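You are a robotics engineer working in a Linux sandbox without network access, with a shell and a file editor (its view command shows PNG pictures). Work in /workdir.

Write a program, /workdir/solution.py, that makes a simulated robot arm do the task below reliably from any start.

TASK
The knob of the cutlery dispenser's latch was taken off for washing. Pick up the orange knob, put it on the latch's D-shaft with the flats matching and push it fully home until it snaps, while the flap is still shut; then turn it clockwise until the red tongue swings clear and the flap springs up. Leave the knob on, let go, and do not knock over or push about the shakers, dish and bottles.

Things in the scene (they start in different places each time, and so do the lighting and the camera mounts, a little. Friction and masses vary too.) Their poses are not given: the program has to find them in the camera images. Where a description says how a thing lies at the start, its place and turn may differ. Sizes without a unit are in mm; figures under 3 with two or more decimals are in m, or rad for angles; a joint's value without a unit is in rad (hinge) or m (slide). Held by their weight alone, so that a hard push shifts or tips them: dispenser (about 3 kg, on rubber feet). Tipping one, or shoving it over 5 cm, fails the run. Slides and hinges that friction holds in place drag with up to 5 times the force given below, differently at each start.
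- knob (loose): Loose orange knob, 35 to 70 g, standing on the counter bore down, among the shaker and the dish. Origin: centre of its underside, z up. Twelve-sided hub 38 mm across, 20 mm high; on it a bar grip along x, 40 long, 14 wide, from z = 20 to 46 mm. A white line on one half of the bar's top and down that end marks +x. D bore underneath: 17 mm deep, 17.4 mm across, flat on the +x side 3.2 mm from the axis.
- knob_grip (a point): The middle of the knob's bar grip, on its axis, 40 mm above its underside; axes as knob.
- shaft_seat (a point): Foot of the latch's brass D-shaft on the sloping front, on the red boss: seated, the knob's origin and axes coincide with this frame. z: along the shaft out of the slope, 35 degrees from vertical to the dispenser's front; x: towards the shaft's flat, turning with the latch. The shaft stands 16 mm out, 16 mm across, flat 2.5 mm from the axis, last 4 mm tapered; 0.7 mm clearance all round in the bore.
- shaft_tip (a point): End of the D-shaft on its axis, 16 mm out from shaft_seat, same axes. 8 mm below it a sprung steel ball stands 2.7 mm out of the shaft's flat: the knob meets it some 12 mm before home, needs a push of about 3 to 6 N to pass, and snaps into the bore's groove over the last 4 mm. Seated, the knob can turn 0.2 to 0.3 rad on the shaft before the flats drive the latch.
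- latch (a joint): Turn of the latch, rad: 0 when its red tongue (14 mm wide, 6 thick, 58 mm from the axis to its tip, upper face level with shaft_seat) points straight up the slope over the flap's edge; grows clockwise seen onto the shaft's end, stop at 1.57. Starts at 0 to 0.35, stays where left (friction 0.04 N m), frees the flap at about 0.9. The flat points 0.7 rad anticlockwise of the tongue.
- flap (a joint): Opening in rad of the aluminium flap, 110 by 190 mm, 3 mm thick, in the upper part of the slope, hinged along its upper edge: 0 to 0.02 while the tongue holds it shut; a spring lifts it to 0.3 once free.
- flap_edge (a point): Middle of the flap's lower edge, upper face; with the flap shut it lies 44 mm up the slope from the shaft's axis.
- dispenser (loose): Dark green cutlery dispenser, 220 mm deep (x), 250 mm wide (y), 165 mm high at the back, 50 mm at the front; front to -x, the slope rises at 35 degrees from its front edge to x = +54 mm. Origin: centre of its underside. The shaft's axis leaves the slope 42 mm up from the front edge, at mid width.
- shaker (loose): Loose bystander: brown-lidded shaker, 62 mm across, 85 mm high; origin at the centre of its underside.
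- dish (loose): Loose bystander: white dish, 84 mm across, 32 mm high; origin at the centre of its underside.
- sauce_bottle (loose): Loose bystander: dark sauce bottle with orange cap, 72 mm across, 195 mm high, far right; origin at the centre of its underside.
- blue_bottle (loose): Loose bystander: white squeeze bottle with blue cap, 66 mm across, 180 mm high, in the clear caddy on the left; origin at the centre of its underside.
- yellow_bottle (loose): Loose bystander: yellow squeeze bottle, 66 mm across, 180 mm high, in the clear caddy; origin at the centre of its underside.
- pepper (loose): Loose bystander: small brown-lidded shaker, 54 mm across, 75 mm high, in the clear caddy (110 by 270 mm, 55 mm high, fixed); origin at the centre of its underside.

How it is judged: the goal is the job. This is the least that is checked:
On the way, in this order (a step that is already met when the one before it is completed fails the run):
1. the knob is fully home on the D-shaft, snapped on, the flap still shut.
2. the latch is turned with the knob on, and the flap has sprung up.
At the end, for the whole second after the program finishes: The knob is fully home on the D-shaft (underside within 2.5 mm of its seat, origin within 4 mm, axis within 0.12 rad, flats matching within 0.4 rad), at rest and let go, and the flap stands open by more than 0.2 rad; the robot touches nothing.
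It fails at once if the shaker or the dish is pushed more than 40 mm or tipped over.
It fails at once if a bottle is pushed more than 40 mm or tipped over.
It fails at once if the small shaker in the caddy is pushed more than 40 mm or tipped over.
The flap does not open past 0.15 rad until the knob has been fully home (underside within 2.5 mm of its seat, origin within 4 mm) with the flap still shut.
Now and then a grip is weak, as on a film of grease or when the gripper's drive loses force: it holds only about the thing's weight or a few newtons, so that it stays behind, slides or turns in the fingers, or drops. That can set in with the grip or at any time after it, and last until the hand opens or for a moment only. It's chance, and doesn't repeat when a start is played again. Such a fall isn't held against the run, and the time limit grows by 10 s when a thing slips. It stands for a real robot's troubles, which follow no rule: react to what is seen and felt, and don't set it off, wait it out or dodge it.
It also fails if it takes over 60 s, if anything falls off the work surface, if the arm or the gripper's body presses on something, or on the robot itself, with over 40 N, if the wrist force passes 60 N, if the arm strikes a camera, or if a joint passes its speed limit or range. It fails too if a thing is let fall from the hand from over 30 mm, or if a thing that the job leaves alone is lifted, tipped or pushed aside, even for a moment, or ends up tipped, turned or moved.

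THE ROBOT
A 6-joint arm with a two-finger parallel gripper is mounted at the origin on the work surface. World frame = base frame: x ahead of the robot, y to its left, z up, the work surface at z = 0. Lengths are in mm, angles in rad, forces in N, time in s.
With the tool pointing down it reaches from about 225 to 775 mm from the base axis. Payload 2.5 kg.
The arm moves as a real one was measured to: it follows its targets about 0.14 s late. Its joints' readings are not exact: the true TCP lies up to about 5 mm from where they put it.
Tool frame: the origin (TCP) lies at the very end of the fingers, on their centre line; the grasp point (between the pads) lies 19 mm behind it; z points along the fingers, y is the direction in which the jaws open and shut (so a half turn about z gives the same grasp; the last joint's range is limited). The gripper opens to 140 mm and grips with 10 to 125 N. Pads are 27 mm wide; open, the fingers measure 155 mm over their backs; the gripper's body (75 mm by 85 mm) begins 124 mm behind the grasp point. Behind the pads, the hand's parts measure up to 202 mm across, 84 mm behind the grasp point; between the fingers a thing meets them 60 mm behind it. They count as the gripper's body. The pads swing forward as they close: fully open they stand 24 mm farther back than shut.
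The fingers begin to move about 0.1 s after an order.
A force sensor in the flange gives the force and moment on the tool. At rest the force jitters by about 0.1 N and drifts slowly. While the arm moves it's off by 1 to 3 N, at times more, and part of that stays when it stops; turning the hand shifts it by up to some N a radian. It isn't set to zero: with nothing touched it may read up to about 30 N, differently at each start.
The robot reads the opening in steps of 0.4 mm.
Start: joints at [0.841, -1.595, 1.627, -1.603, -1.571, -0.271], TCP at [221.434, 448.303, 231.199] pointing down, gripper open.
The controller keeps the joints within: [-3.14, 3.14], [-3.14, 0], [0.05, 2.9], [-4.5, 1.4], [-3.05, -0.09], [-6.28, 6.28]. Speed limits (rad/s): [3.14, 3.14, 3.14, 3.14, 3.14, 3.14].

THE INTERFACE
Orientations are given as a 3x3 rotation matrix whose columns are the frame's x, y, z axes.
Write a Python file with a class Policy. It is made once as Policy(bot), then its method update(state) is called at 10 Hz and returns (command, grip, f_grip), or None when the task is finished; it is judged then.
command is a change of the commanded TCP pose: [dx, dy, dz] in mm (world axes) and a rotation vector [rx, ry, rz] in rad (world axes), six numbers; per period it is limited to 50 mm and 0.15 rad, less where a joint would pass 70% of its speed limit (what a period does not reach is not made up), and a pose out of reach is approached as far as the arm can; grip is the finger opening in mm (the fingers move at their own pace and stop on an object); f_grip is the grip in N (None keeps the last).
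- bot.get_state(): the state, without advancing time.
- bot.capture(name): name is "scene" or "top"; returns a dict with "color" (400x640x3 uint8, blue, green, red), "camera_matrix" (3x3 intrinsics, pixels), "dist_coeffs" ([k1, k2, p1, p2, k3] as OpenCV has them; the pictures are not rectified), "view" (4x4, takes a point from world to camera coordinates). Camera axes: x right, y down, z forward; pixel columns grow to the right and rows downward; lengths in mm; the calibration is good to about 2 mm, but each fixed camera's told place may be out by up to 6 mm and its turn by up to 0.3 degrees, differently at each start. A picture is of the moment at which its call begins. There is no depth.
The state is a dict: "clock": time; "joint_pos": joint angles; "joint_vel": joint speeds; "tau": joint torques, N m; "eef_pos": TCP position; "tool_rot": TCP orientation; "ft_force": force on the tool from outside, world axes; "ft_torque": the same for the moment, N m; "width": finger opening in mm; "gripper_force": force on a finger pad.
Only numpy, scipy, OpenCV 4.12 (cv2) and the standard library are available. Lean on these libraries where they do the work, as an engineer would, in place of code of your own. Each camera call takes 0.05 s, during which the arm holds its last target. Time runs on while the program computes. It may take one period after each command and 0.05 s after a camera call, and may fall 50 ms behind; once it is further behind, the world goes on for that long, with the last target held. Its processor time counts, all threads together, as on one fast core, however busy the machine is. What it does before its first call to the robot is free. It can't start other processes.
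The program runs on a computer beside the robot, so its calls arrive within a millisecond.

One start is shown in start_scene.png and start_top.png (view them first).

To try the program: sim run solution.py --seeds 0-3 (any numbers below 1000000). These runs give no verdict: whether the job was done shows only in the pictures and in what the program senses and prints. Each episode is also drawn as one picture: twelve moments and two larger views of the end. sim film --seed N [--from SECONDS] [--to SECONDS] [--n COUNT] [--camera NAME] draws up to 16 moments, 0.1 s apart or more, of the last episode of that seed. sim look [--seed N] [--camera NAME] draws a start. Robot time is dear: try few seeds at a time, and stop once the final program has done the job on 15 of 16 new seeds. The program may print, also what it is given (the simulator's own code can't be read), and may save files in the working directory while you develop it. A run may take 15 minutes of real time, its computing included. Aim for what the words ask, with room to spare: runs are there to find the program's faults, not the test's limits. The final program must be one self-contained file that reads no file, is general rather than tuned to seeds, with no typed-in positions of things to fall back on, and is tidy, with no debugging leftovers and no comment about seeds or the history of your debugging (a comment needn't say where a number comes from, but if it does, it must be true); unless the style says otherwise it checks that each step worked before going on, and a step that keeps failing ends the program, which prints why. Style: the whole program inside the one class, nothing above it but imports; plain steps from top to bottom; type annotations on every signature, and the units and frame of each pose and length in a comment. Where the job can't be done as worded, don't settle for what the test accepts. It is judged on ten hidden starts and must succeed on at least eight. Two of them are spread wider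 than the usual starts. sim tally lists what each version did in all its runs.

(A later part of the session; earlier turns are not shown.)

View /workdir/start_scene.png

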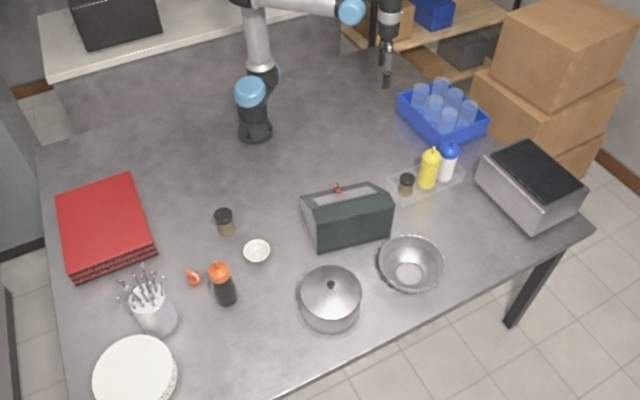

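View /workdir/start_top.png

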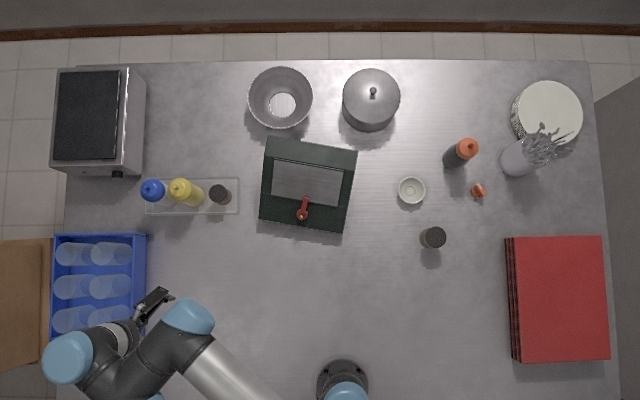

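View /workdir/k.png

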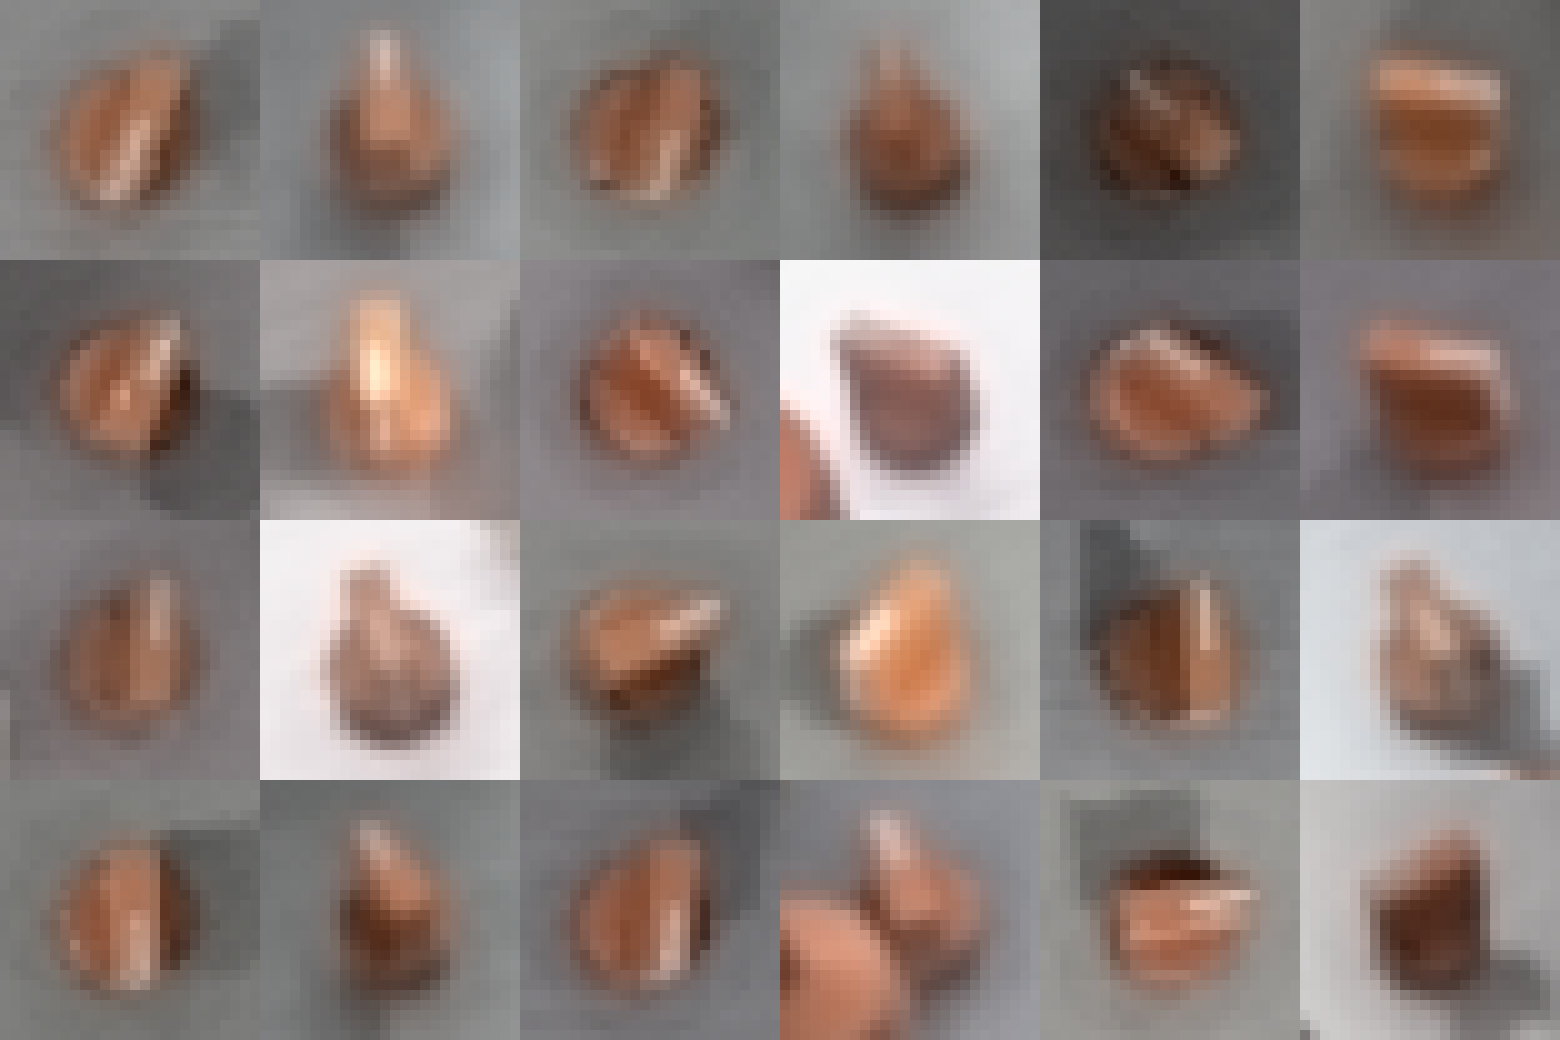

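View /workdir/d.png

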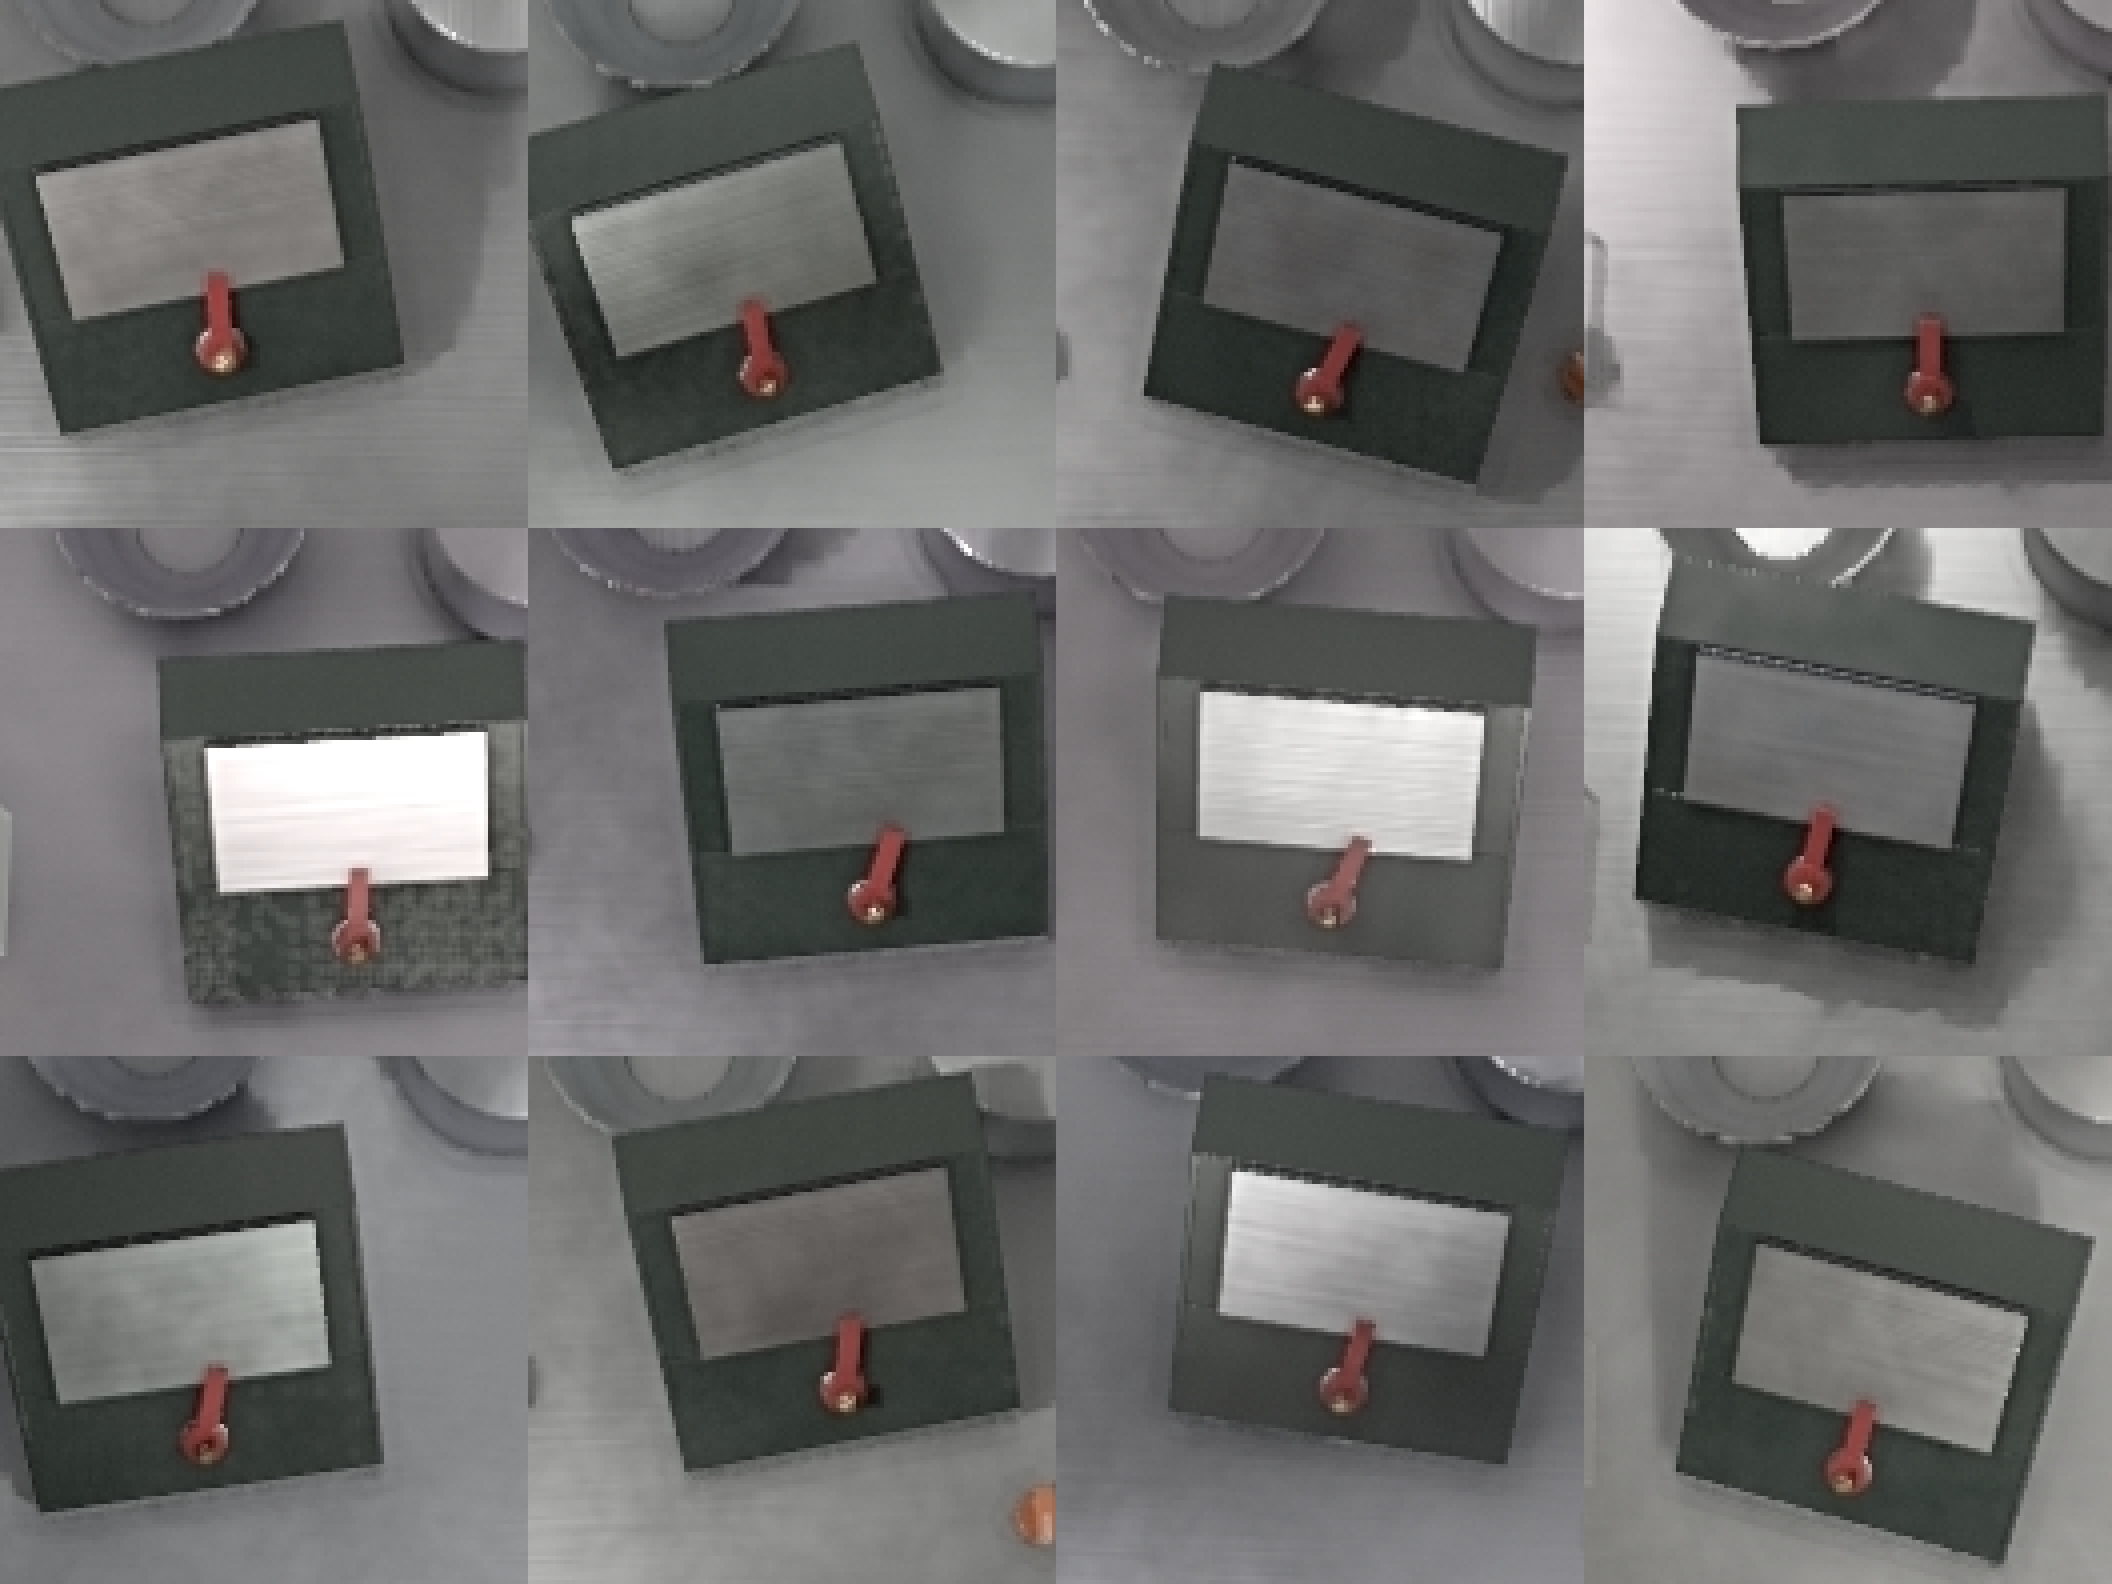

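```bash
cd /workdir; cat > per.py <<'E'
import cv2, numpy as np
from scipy import ndimage
from scipy.optimize import least_squares, minimize
from scipy.spatial.transform import Rotation
class P:
    SLOPE=np.radians(35)
    @staticmethod
    def pose(pos=(0,0,0),rotvec=(0,0,0)):
        T=np.eye(4);T[:3,:3]=cv2.Rodrigues(np.array(rotvec,float))[0];T[:3,3]=pos;return T
    @staticmethod
    def apply(T,p): return np.asarray(p,float)@T[:3,:3].T+T[:3,3]
    def prep(s,shots):
        c=dict(shots[0]);im=np.mean([x['color'] for x in shots],0,dtype=np.float32)
        g=np.median(im[100:300:4,160:480:4].reshape(-1,3),0)
        c['color']=im*(g.mean()/g);c['view']=np.array(c['view']);c['eye']=np.linalg.inv(c['view'])[:3,3];return c
    def project(s,c,p):
        return cv2.projectPoints(s.apply(c['view'],p).reshape(-1,3),np.zeros(3),np.zeros(3),c['camera_matrix'],c['dist_coeffs'])[0].reshape(np.shape(p)[:-1]+(2,))
    def unproject(s,c,px,plane):
        r=cv2.undistortPoints(np.array(px,float).reshape(-1,1,2),c['camera_matrix'],c['dist_coeffs'])[:,0]
        T=np.linalg.inv(c['view']@plane);r=np.c_[r,np.ones(len(r))]@T[:3,:3].T
        return s.apply(plane,T[:3,3]-r*(T[2,3]/r[:,2:])).reshape(np.shape(px)[:-1]+(3,))
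    def sample(s,im,px): return ndimage.map_coordinates(im,[px[...,1],px[...,0]],order=1,mode='nearest')
    def blobs(s,c,lo,hi,z):
        h,sat,v=cv2.split(cv2.cvtColor(c['color'],cv2.COLOR_BGR2HSV));h=(h+180)%360-180
        m=(sat>.28)&(sat*v>22)&(h>-20)&(h<36)
        n,lab,st,cen=cv2.connectedComponentsWithStats(m.astype(np.uint8));out=[]
        for i in range(1,n):
            if st[i,4]<30: continue
            hue=np.median(h[lab==i]);p=s.unproject(c,cen[i],s.pose((0,0,z)))
            a=st[i,4]*(s.apply(c['view'],p)[2]/c['camera_matrix'][0,0])**2
            if lo<hue<hi and 150<np.hypot(*p[:2])<900: out.append((p,a,np.argwhere(lab==i)[:,::-1],hue))
        return out
E
cat > t1.py <<'E'
from per import *
import pickle
np.set_printoptions(precision=1,suppress=True)
p=P()
for i in range(12):
    d=pickle.load(open(f'data/s{i}.pkl','rb'));c=p.prep(d['top'])
    print(i,[(b[0][:2],int(b[1]),int(b[3])) for b in p.blobs(c,-30,40,25)])
E
python3 t1.py
```

```text
0 [(array([ 763.8, -370.3]), 3860, 21), (array([ 625.4, -183.7]), 1210, 19), (array([576.7, 112.2]), 1814, 2), (array([ 235.8, -652.6]), 105731, 0)]
1 [(array([ 689.7, -367. ]), 3964, 18), (array([555.9, 118.8]), 1839, 3), (array([ 229.6, -639.5]), 107885, 0), (array([ 386.3, -271.6]), 1235, 17)]
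2 [(array([ 735.5, -371.6]), 3768, 20), (array([545.8,  72.9]), 1638, 2), (array([ 544.5, -122.6]), 1192, 19), (array([ 238.5, -653. ]), 106493, 0)]
3 [(array([ 733. , -411.3]), 3853, 21), (array([523.5,  46.5]), 1595, 3), (array([ 477.3, -174.2]), 1269, 20), (array([ 232.4, -658.5]), 108771, 1)]
4 [(array([ 744.4, -453.1]), 3781, 19), (array([ 620.4, -342. ]), 1303, 18), (array([528.4,  31.7]), 1383, 6), (array([ 225.7, -650.1]), 104599, 2)]
5 [(array([ 768.8, -378.5]), 4055, 19), (array([547.9,  17.1]), 1772, 4), (array([ 549.6, -400.5]), 1459, 18), (array([ 230.4, -651.5]), 104940, 2)]
6 [(array([ 740.2, -427.8]), 3536, 22), (array([ 650.3, -293.8]), 1085, 20), (array([553.9,  64.3]), 880, 5), (array([ 232.6, -660.4]), 103726, 1)]
7 [(array([ 685.5, -442.2]), 3698, 19), (array([ 604.8, -226.9]), 1150, 19), (array([565.9, 132.4]), 1848, 1), (array([ 232.7, -653.6]), 108329, 0)]
8 [(array([ 752.1, -416.7]), 3721, 20), (array([542. , 113.1]), 1794, 4), (array([ 540.3, -362.4]), 1268, 19), (array([ 233.1, -659.6]), 102015, 1)]
9 [(array([ 726.3, -369.6]), 3930, 18), (array([597.3,  46. ]), 1840, 2), (array([482.6, -96.1]), 1238, 18), (array([ 240.1, -653.4]), 103370, 0)]
10 [(array([ 734.3, -432.4]), 4056, 18), (array([ 612.7, -338.4]), 1378, 18), (array([558.6,  55.1]), 1396, 3), (array([ 232.1, -650.5]), 105817, 1)]
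11 [(array([ 794.2, -396.7]), 3736, 17), (array([520.5, 100.6]), 1657, 2), (array([ 526.3, -146.8]), 1124, 16), (array([ 227.6, -658.4]), 103329, 0)]
```

```bash
cd /workdir; cat >> per.py <<'E'
    SEAT=10.
    def slope_frame(s,q):
        return s.pose((q[0],q[1],50+42*np.sin(s.SLOPE)),(0,0,q[2]))@s.pose(rotvec=(0,-s.SLOPE,0))
    def disp(s,c,free=False):
        cand=[b for b in s.blobs(c,-20,11,84) if 400<b[1]<3000]
        p,a,px,_=max(cand,key=lambda b:b[1])
        g=np.log(cv2.GaussianBlur(c['color'].mean(2),(0,0),.7)+20)
        top=(200+56*np.cos(s.SLOPE)-42,-56*np.sin(s.SLOPE))
        E=np.array([[(-42,-125,0),(-42,125,0)],[(-42,125,0),(158,125,0)],[(-42,-125,0),(158,-125,0)],[(top[0],-125,top[1]),(top[0],125,top[1])],
           [(44,95,0),(154,95,0)],[(44,-95,0),(154,-95,0)],[(44,-95,0),(44,-25,0)],[(44,25,0),(44,95,0)]],float)
        if not free:E=E[:6]
        t=np.linspace(.08,.92,14)[None,:,None];pts=(E[:,:1]*(1-t)+E[:,1:]*t)
        def geo(q):
            P=pts.copy()
            if len(q)>3:P[4:,:,2]+=q[3]
            u=s.project(c,s.apply(s.slope_frame(q),P));d=u[:,-1:]-u[:,:1];d/=np.linalg.norm(d,axis=2,keepdims=True)
            return u,d[...,::-1]*(1,-1)
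        w=s.unproject(c,px,s.pose((0,0,84)))[:,:2];ax=np.linalg.svd(w-w.mean(0),full_matrices=False)[2][0];ax*=np.sign(ax@p[:2])
        boss=w.mean(0)+ax*(((w-w.mean(0))@ax).min()+15);a0=np.arctan2(ax[1],ax[0])
        off=np.arange(-4,4.01,.25);best=None
        for yaw in a0+np.arange(-.15,.6,.1):
            q=np.r_[boss+6*np.array([np.cos(yaw),np.sin(yaw)]),yaw,[0]*free]
            for reach in (4,2.5,1.2):
                u,n=geo(q);line=u[:,:,None]+n[:,:,None]*off[:,None]
                gr=np.abs(s.sample(g,line+n[:,:,None]*.7)-s.sample(g,line-n[:,:,None]*.7))
                k=(gr*(abs(off)<=reach)).argmax(2);tg=u+n*off[k][...,None]
                q=least_squares(lambda q:((geo(q)[0]-tg)*n).sum(2).ravel(),q,loss='cauchy',f_scale=reach/4,x_scale=[1,1,.01]+[1]*free,max_nfev=6).x
            sc=np.minimum(gr[...,16],.2).mean()
            if best is None or sc>best[0]:best=(sc,q)
        return best
    def latch(s,c,T):
        seat=T@s.pose((0,0,s.SEAT));u=np.round(s.project(c,seat[:3,3])).astype(int)
        px=np.stack(np.meshgrid(np.arange(-28,29),np.arange(-28,29)),-1)+u
        w=s.apply(np.linalg.inv(seat),s.unproject(c,px,seat))[...,:2]
        im=c['color'][px[...,1],px[...,0]];red=im[...,2]-im[...,1]
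        def res(q):
            v=w-q[1:3];al=v[...,0]*np.cos(q[0])-v[...,1]*np.sin(q[0]);ac=v[...,0]*np.sin(q[0])+v[...,1]*np.cos(q[0])
            d=np.minimum(np.hypot(al,ac)-q[3],np.maximum(abs(ac)-7,abs(al-29)-29))
            m=1/(1+np.exp(d/1.6));r=np.hypot(al,ac)
            return ((m*np.interp(r,(12,22),q[4:6])-red)*(np.hypot(w[...,0]+4,w[...,1])>9)).ravel()
        return least_squares(res,[.17,0,0,15,80,80],x_scale=[.03,1,1,1,10,10]).x
    def knob_faces(s):
        def prism(ring,z0,z1):
            lo=np.c_[ring,np.full(len(ring),z0)];hi=np.c_[ring,np.full(len(ring),z1)]
            return [lo[::-1],hi]+[np.array([lo[i-1],lo[i],hi[i],hi[i-1]]) for i in range(len(ring))]
        a=np.radians(np.arange(15,360,30))
        hub=prism(19.4*np.c_[np.cos(a),np.sin(a)],0,20);bar=prism([(20,-7),(20,7),(-20,7),(-20,-7)],20,46)
        line=[np.array([(20,-2,46),(20,2,46),(0,2,46),(0,-2,46)],float),np.array([(20,-2,22),(20,2,22),(20,2,46),(20,-2,46)],float)]
        F=hub+bar+line;N=np.array([np.cross(f[1]-f[0],f[2]-f[1]) for f in F]);N/=np.linalg.norm(N,axis=1,keepdims=True)
        s.V=np.vstack(F);s.N=N;s.first=np.cumsum([0]+[len(f) for f in F])
        B=np.c_[np.ones(22),N,np.arange(22)==15,np.arange(22)>=20];s.B=B.astype(np.float32)
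    def patch(s,c,p,r=14):
        o=np.round(s.project(c,p)).astype(int)-r
        im=cv2.getRectSubPix(c['color'].astype(np.float32),(2*r+1,)*2,tuple(float(x) for x in o+r))
        y,x=np.mgrid[-r:r+1,-r:r+1];a=np.arctan2(y,x).ravel()[:,None]
        bg=np.exp(8*np.cos(a-np.arange(10)*np.pi/5));bg/=bg.sum(1,keepdims=True)
        return dict(c=c,o=o,n=2*r+1,im=im,chroma=(im[...,2]-im[...,0]).ravel(),luma=(im@(.114,.587,.299)).ravel(),bg=bg)
    def knob_res(s,pt,T,draw=False):
        c=pt['c'];n=pt['n'];S=6
        u=np.round(((s.project(c,s.apply(T,s.V))-pt['o']+.5)*S-.5)*16).astype(np.int32)
        eye=T[:3,:3].T@(c['eye']-T[:3,3]);vis=((eye-s.V[s.first[:-1]])*s.N).sum(1)>0
        order=np.arange(22) if eye[2]>20 else np.roll(np.arange(22),8)
        lab=np.zeros((2,n*S,n*S,3),np.float32)
        for i in order[vis[order]]:
            for k in (0,1): cv2.fillConvexPoly(lab[k],u[s.first[i]:s.first[i+1]],s.B[i,3*k:3*k+3].tolist(),shift=4)
        L=np.dstack([cv2.resize(l,(n,n),interpolation=cv2.INTER_AREA) for l in lab])
        A=cv2.GaussianBlur(L,(0,0),1.1).reshape(-1,6).astype(float);Y=cv2.GaussianBlur(L,(0,0),.5).reshape(-1,6).astype(float)
        Y=np.c_[Y,(1-Y[:,:1])*pt['bg']]
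        ca=np.linalg.solve(A.T@A+np.diag([1e-3,2,2,2,2,1]),A.T@pt['chroma'])
        reg=np.diag([1e-3,.3,.3,.3,.3,3]+[1e-3]*10);pr=np.zeros(16);pr[5]=60
        cy=np.linalg.solve(Y.T@Y+reg,Y.T@pt['luma']+reg@pr)
        if draw:return A@ca,Y@cy,cy[5]
        ry=Y@cy-pt['luma'];ry=ry/np.sqrt(np.sqrt(1+(ry/10)**2))
        return np.r_[A@ca-pt['chroma'],ry]
    def gn(s,f,q,steps,it=5):
        q=np.array(q,float);r=f(q)
        for _ in range(it):
            J=np.array([(f(q+d)-f(q-d))/2 for d in np.diag(steps)]).T
            d=np.clip(np.linalg.lstsq(J,-r,rcond=None)[0],-4,4)*steps;r2=f(q+d)
            if r2@r2>=r@r:break
            q+=d;r=r2
        return r@r,q
    def knob(s,c):
        p=[b for b in s.blobs(c,11,36,25) if 500<b[1]<2400][0][0]
        pt=s.patch(c,p)
        f=lambda q:s.knob_res(pt,s.pose((q[0],q[1],0),(0,0,q[2])))
        ys=np.arange(24)*np.pi/12;co=np.array([np.sum(f([p[0],p[1],y])**2) for y in ys])
        k=[i for i in np.argsort(co) if co[i]<=co[i-1] and co[i]<=co[(i+1)%24]][:3]
        R=sorted([s.gn(f,[p[0],p[1],y],np.array([.8,.8,.06])) for y in [ys[i] for i in k]+[ys[k[0]]+np.pi]],key=lambda x:x[0])
        return R,pt
E
cat > t1.py <<'E'
from per import *
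import pickle,time
np.set_printoptions(precision=2,suppress=True,linewidth=200)
p=P();p.knob_faces();O=[]
for i in range(12):
    d=pickle.load(open(f'data/s{i}.pkl','rb'));c=p.prep(d['top'])
    t=time.time();sc,q=p.disp(c);t1=time.time();l=p.latch(c,p.slope_frame(q));t2=time.time();R,pt=p.knob(c);t3=time.time()
    print(i,round(sc,3),q,p.disp(c,True)[1],l,np.diff([t,t1,t2,t3]));print('    ',[(int(a/100),b) for a,b in R])
    q=R[0][1];a,y,w=p.knob_res(pt,p.pose((q[0],q[1],0),(0,0,q[2])),True)
    O.append(np.hstack([x.reshape(29,29) for x in (pt['chroma']*2,a*2,pt['luma'],y)]))
cv2.imwrite('k.png',cv2.resize(np.vstack([np.hstack(O[r*2:r*2+2]) for r in range(6)]).clip(0,255).astype(np.uint8),None,fx=6,fy=6,interpolation=0))
E
OMP_NUM_THREADS=1 python3 t1.py
```

View /workdir/k.png

```text
0 0.192 [554.72 107.26   0.2 ] [554.85 107.44   0.2    7.28] [ 0.16  1.54  1.28 14.69 66.94 85.69] [0.17 0.03 0.1 ]
     [(467, array([ 624.45, -184.08,    2.74])), (532, array([ 624.67, -183.93,    5.84])), (532, array([ 624.67, -183.93,    5.84]))]
1 0.185 [534.81 113.91   0.27] [534.71 113.85   0.27   6.32] [ 0.12  1.16  0.36 15.22 62.12 72.67] [0.11 0.02 0.09]
     [(372, array([ 384.33, -273.48,    2.78])), (372, array([ 384.33, -273.48,    9.07])), (417, array([ 384.26, -273.54,    5.87])), (580, array([ 386.44, -273.41,    3.73]))]
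2 0.191 [525.5   78.29  -0.24] [526.03  78.49  -0.24   7.05] [ 0.23  1.65  1.06 14.72 53.77 65.04] [0.11 0.02 0.07]
     [(357, array([ 546.46, -122.54,    0.86])), (361, array([ 546.81, -123.31,    3.96])), (361, array([ 546.81, -123.31,    3.96]))]
3 0.187 [503.48  45.91   0.05] [503.85  46.01   0.05   6.71] [ 0.04  2.43  0.72 15.05 53.   63.49] [0.11 0.02 0.07]
     [(502, array([ 477.79, -175.11,    5.81])), (537, array([ 477.77, -175.28,    2.67])), (537, array([ 477.77, -175.28,    8.96]))]
4 0.163 [509.73  32.29   0.06] [509.85  32.16   0.07   8.07] [ 0.08  1.01  0.15 14.77 49.08 58.7 ] [0.12 0.02 0.09]
     [(540, array([ 622.67, -345.44,    3.92])), (749, array([ 623.15, -344.92,    8.13])), (765, array([ 622.73, -345.19,    2.07])), (774, array([ 622.41, -344.19,    4.86]))]
5 0.194 [526.76  24.09   0.08] [526.75  24.38   0.08   5.73] [ 0.34  1.39  0.99 14.25 65.22 77.53] [0.12 0.04 0.15]
     [(607, array([ 552.65, -400.24,    1.21])), (607, array([ 552.65, -400.24,    7.49])), (612, array([ 552.57, -400.13,    4.36])), (967, array([ 550.78, -404.3 ,    6.28]))]
6 0.15 [537.13  68.2   -0.07] [537.07  68.21  -0.07   7.52] [ 0.35  0.2   0.01 14.69 38.67 43.15] [0.18 0.03 0.13]
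     [(437, array([ 651.16, -295.86,    6.12])), (477, array([ 651.45, -296.29,    2.95])), (477, array([ 651.45, -296.29,    9.24]))]
7 0.179 [544.48 130.    -0.16] [544.59 129.93  -0.16   6.02] [ 0.1   3.01  0.03 15.92 63.79 73.04] [0.17 0.04 0.13]
     [(539, array([ 607.31, -227.6 ,    5.18])), (612, array([ 607.51, -227.59,    2.07])), (612, array([ 607.51, -227.59,    8.35]))]
8 0.182 [523.58 113.93   0.17] [523.74 113.48   0.17   6.36] [ 0.31  1.36 -0.9  15.19 61.04 74.07] [0.15 0.02 0.07]
     [(610, array([ 540.37, -366.33,    0.06])), (649, array([ 540.45, -366.52,    3.21])), (649, array([ 540.45, -366.52,    3.21]))]
9 0.19 [573.54  47.99   0.16] [573.37  48.03   0.17   5.58] [ 0.26  1.91  0.83 15.19 59.77 71.23] [0.1  0.02 0.07]
     [(532, array([481.59, -96.67,   3.13])), (567, array([481.67, -96.52,  -0.03])), (567, array([481.67, -96.52,   6.25]))]
10 0.152 [540.15  58.58  -0.14] [540.12  58.5   -0.14   6.56] [ 0.15  1.47 -0.4  15.16 45.57 53.68] [0.1  0.02 0.07]
     [(513, array([ 611.27, -340.73,    2.92])), (542, array([ 611.07, -340.78,    6.05])), (542, array([ 611.07, -340.78,    6.05]))]
11 0.192 [502.66 100.7   -0.28] [502.48 100.31  -0.28   6.54] [ 0.05  1.27 -0.8  15.05 61.44 72.36] [0.1  0.02 0.08]
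     [(780, array([ 526.88, -148.94,    4.95])), (798, array([ 527.02, -149.13,    1.74])), (798, array([ 527.02, -149.13,    8.03]))]
```

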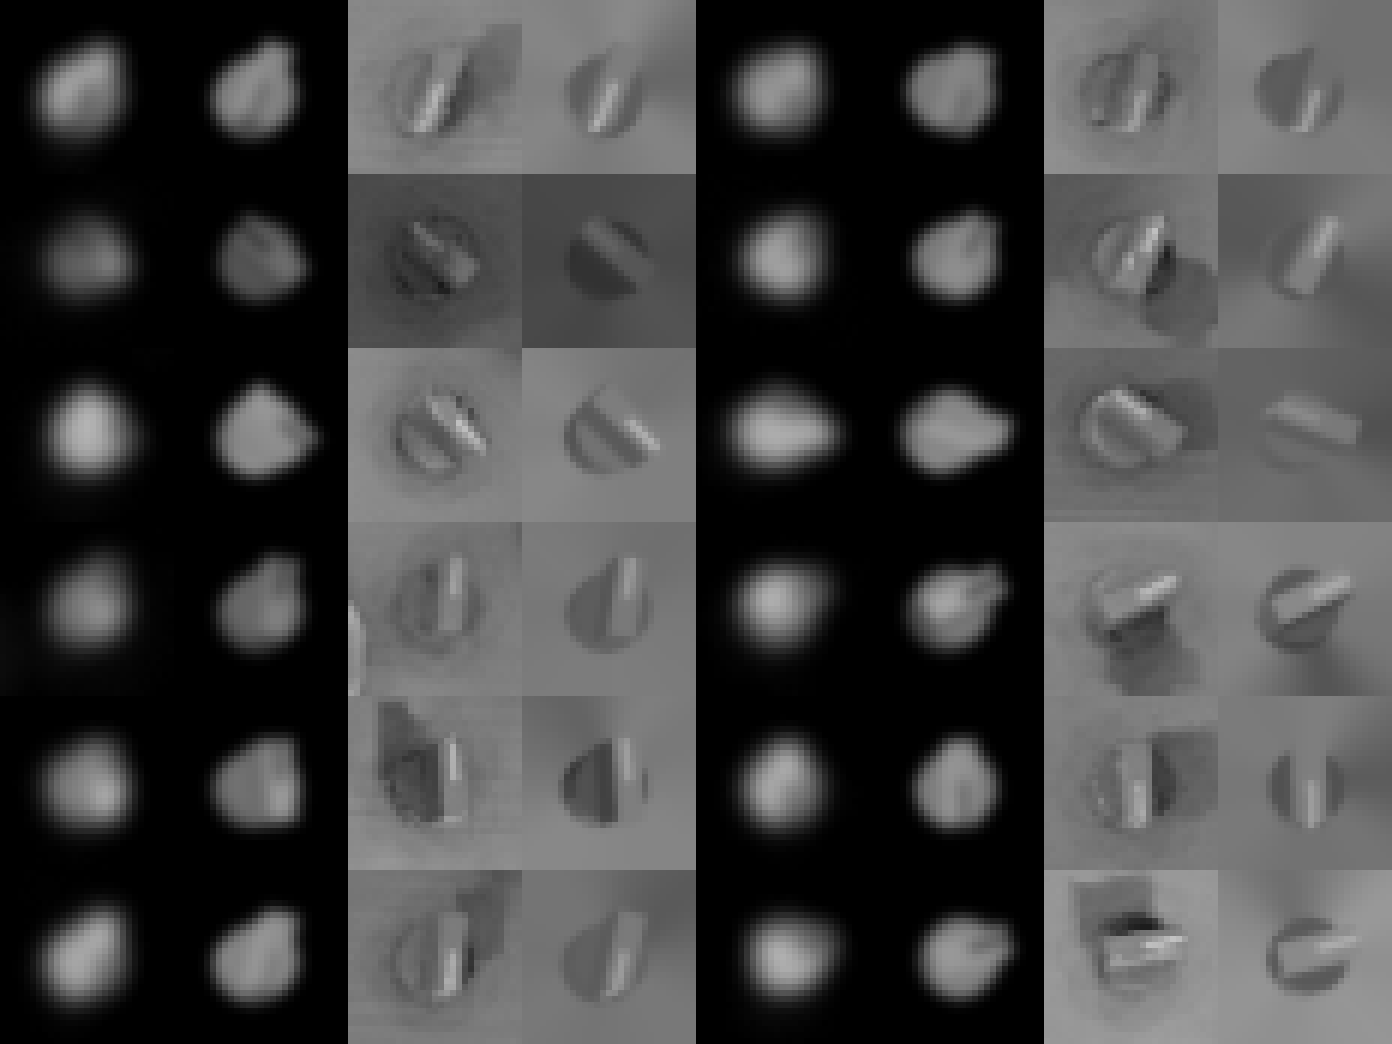

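```bash
cd /workdir; python3 - <<'E'
s=open('per.py').read()
s=s.replace("cv2.GaussianBlur(L,(0,0),1.1)","cv2.GaussianBlur(L,(0,0),s.cb)").replace("Y=cv2.GaussianBlur(L,(0,0),.5)","Y=(cv2.GaussianBlur(L,(0,0),s.lb)*(1+s.sh)-s.sh*cv2.GaussianBlur(L,(0,0),1.5))").replace("SEAT=10.","SEAT=12.;cb=1.7;lb=.5;sh=0;lw=2;x0=0")
s=s.replace("[(20,-2,46),(20,2,46),(0,2,46),(0,-2,46)]","[(20,-s.lw,46),(20,s.lw,46),(s.x0,s.lw,46),(s.x0,-s.lw,46)]").replace("[(20,-2,22),(20,2,22),(20,2,46),(20,-2,46)]","[(20,-s.lw,22),(20,s.lw,22),(20,s.lw,46),(20,-s.lw,46)]")
open('per.py','w').write(s)
E
cat > t2.py <<'E'
from per import *
import pickle,time
np.set_printoptions(precision=2,suppress=True,linewidth=200)
C=[P().prep(pickle.load(open(f'data/s{i}.pkl','rb'))['top']) for i in range(12)]
for kw in [dict(cb=1.5),{},dict(cb=1.9),dict(sh=.5),dict(sh=.5,lb=.65),dict(lw=1.5),dict(lw=2.5),dict(x0=2),dict(x0=4)]:
    p=P();p.__dict__.update(kw);p.knob_faces();a=[];m=[];y=[];rd=[]
    for c in C:
        R,pt=p.knob(c);q=R[0][1];a.append(R[0][0]);y.append(q[2]%6.283)
        m.append(min([r[0] for r in R if np.cos(r[1][2]-q[2])<.9])/R[0][0])
        T=p.pose((q[0],q[1],0),(0,0,q[2]));g=c['color'][...,0]
        G=np.array([[[(sg*x,yy,46) for x in range(4,18,2)] for yy in(-4.5,0,4.5)] for sg in(1,-1)])
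        v=p.sample(g,p.project(c,p.apply(T,G))).mean(2)@(-.5,1,-.5);rd.append(v)
    print(kw,int(np.mean(a)),np.array(m),'\n',np.array(y),'\n',np.array(rd).T.round())
E
OMP_NUM_THREADS=1 python3 t2.py
```

```text
{'cb': 1.5} 44814 [1.16 1.16 1.02 1.08 1.12 1.06 1.11 1.13 1.07 1.08 1.17 1.03] 
 [2.76 2.81 0.84 5.81 3.92 1.05 6.14 5.17 0.06 3.13 3.05 4.95] 
 [[43. 34. 27. 42. 46. 11. 31. 40. 47. 27. 37. 34.]
 [ 1.  7.  1. -2.  9.  2.  5.  2. -0. -2.  3. -5.]]
{} 43537 [1.17 1.17 1.02 1.09 1.1  1.07 1.11 1.12 1.06 1.09 1.18 1.02] 
 [2.75 2.81 0.81 5.81 3.94 1.03 6.13 5.18 0.07 3.14 3.06 4.95] 
 [[42. 34. 27. 42. 46. 11. 31. 40. 44. 28. 37. 34.]
 [ 2.  7.  1. -2. 11.  1.  5.  3.  0. -1.  3. -5.]]
{'cb': 1.9} 43394 [1.16 1.17 1.01 1.08 1.1  1.05 1.12 1.12 1.05 1.09 1.18 1.02] 
 [2.76 2.81 0.81 5.81 3.92 1.04 6.14 5.16 0.07 3.15 3.06 4.95] 
 [[42. 34. 27. 41. 46.  6. 31. 40. 41. 28. 37. 32.]
 [ 1.  7.  1. -1.  9.  1.  5.  3.  1. -2.  3. -5.]]
{'sh': 0.5} 45333 [1.16 1.16 1.01 1.1  1.11 1.04 1.13 1.16 1.06 1.09 1.18 1.03] 
 [2.77 2.81 0.8  5.8  3.91 1.06 6.14 5.16 0.08 3.13 3.04 4.96] 
 [[43. 34. 27. 43. 46.  6. 31. 40. 42. 27. 35. 35.]
 [ 1.  7.  1. -1.  7.  2.  5.  2. -0. -2.  3. -4.]]
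{'sh': 0.5, 'lb': 0.65} 43928 [1.17 1.17 1.01 1.1  1.11 1.07 1.11 1.1  1.05 1.1  1.19 1.02] 
 [2.75 2.81 0.81 5.81 3.91 1.03 6.14 5.17 0.06 3.14 3.06 4.96] 
 [[42. 35. 27. 42. 46. 12. 31. 40. 45. 28. 37. 34.]
 [ 2.  7.  1. -2.  8.  2.  5.  3.  0. -1.  3. -4.]]
{'lw': 1.5} 44295 [1.16 1.16 1.02 1.07 1.11 1.07 1.11 1.1  1.07 1.08 1.17 1.02] 
 [2.75 2.8  0.82 5.79 3.9  1.03 6.15 5.18 0.05 3.13 3.05 4.95] 
 [[42. 33. 27. 42. 46. 12. 31. 40. 48. 26. 37. 33.]
 [ 1.  7.  1.  2.  7.  2.  5.  3.  0. -2.  3. -5.]]
{'lw': 2.5} 43135 [1.17 1.16 1.02 1.09 1.12 1.05 1.11 1.14 1.05 1.1  1.18 1.02] 
 [2.75 2.81 0.8  5.81 3.93 1.04 6.13 5.16 0.07 3.14 3.06 4.94] 
 [[43. 34. 27. 42. 46.  8. 31. 40. 42. 28. 37. 32.]
 [ 2.  7.  1. -2. 10.  1.  6.  2.  1. -1.  3. -5.]]
{'x0': 2} 43430 [1.16 1.17 1.02 1.1  1.14 1.07 1.12 1.13 1.07 1.1  1.18 1.03] 
 [2.76 2.81 0.8  5.81 3.93 1.02 6.14 5.18 0.06 3.14 3.06 4.95] 
 [[43. 34. 27. 42. 46. 12. 31. 40. 45. 28. 37. 33.]
 [ 1.  7.  1. -1. 10.  1.  5.  3.  0. -2.  3. -5.]]
{'x0': 4} 43866 [1.16 1.15 1.03 1.1  1.15 1.06 1.12 1.13 1.07 1.1  1.18 1.03] 
 [2.76 2.81 0.82 5.79 3.93 1.02 6.14 5.17 0.07 3.14 3.06 4.96] 
 [[43. 34. 27. 42. 46. 12. 31. 40. 45. 28. 37. 34.]
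 [ 1.  7.  1.  2. 10.  1.  5.  3.  0. -1.  3. -4.]]
```

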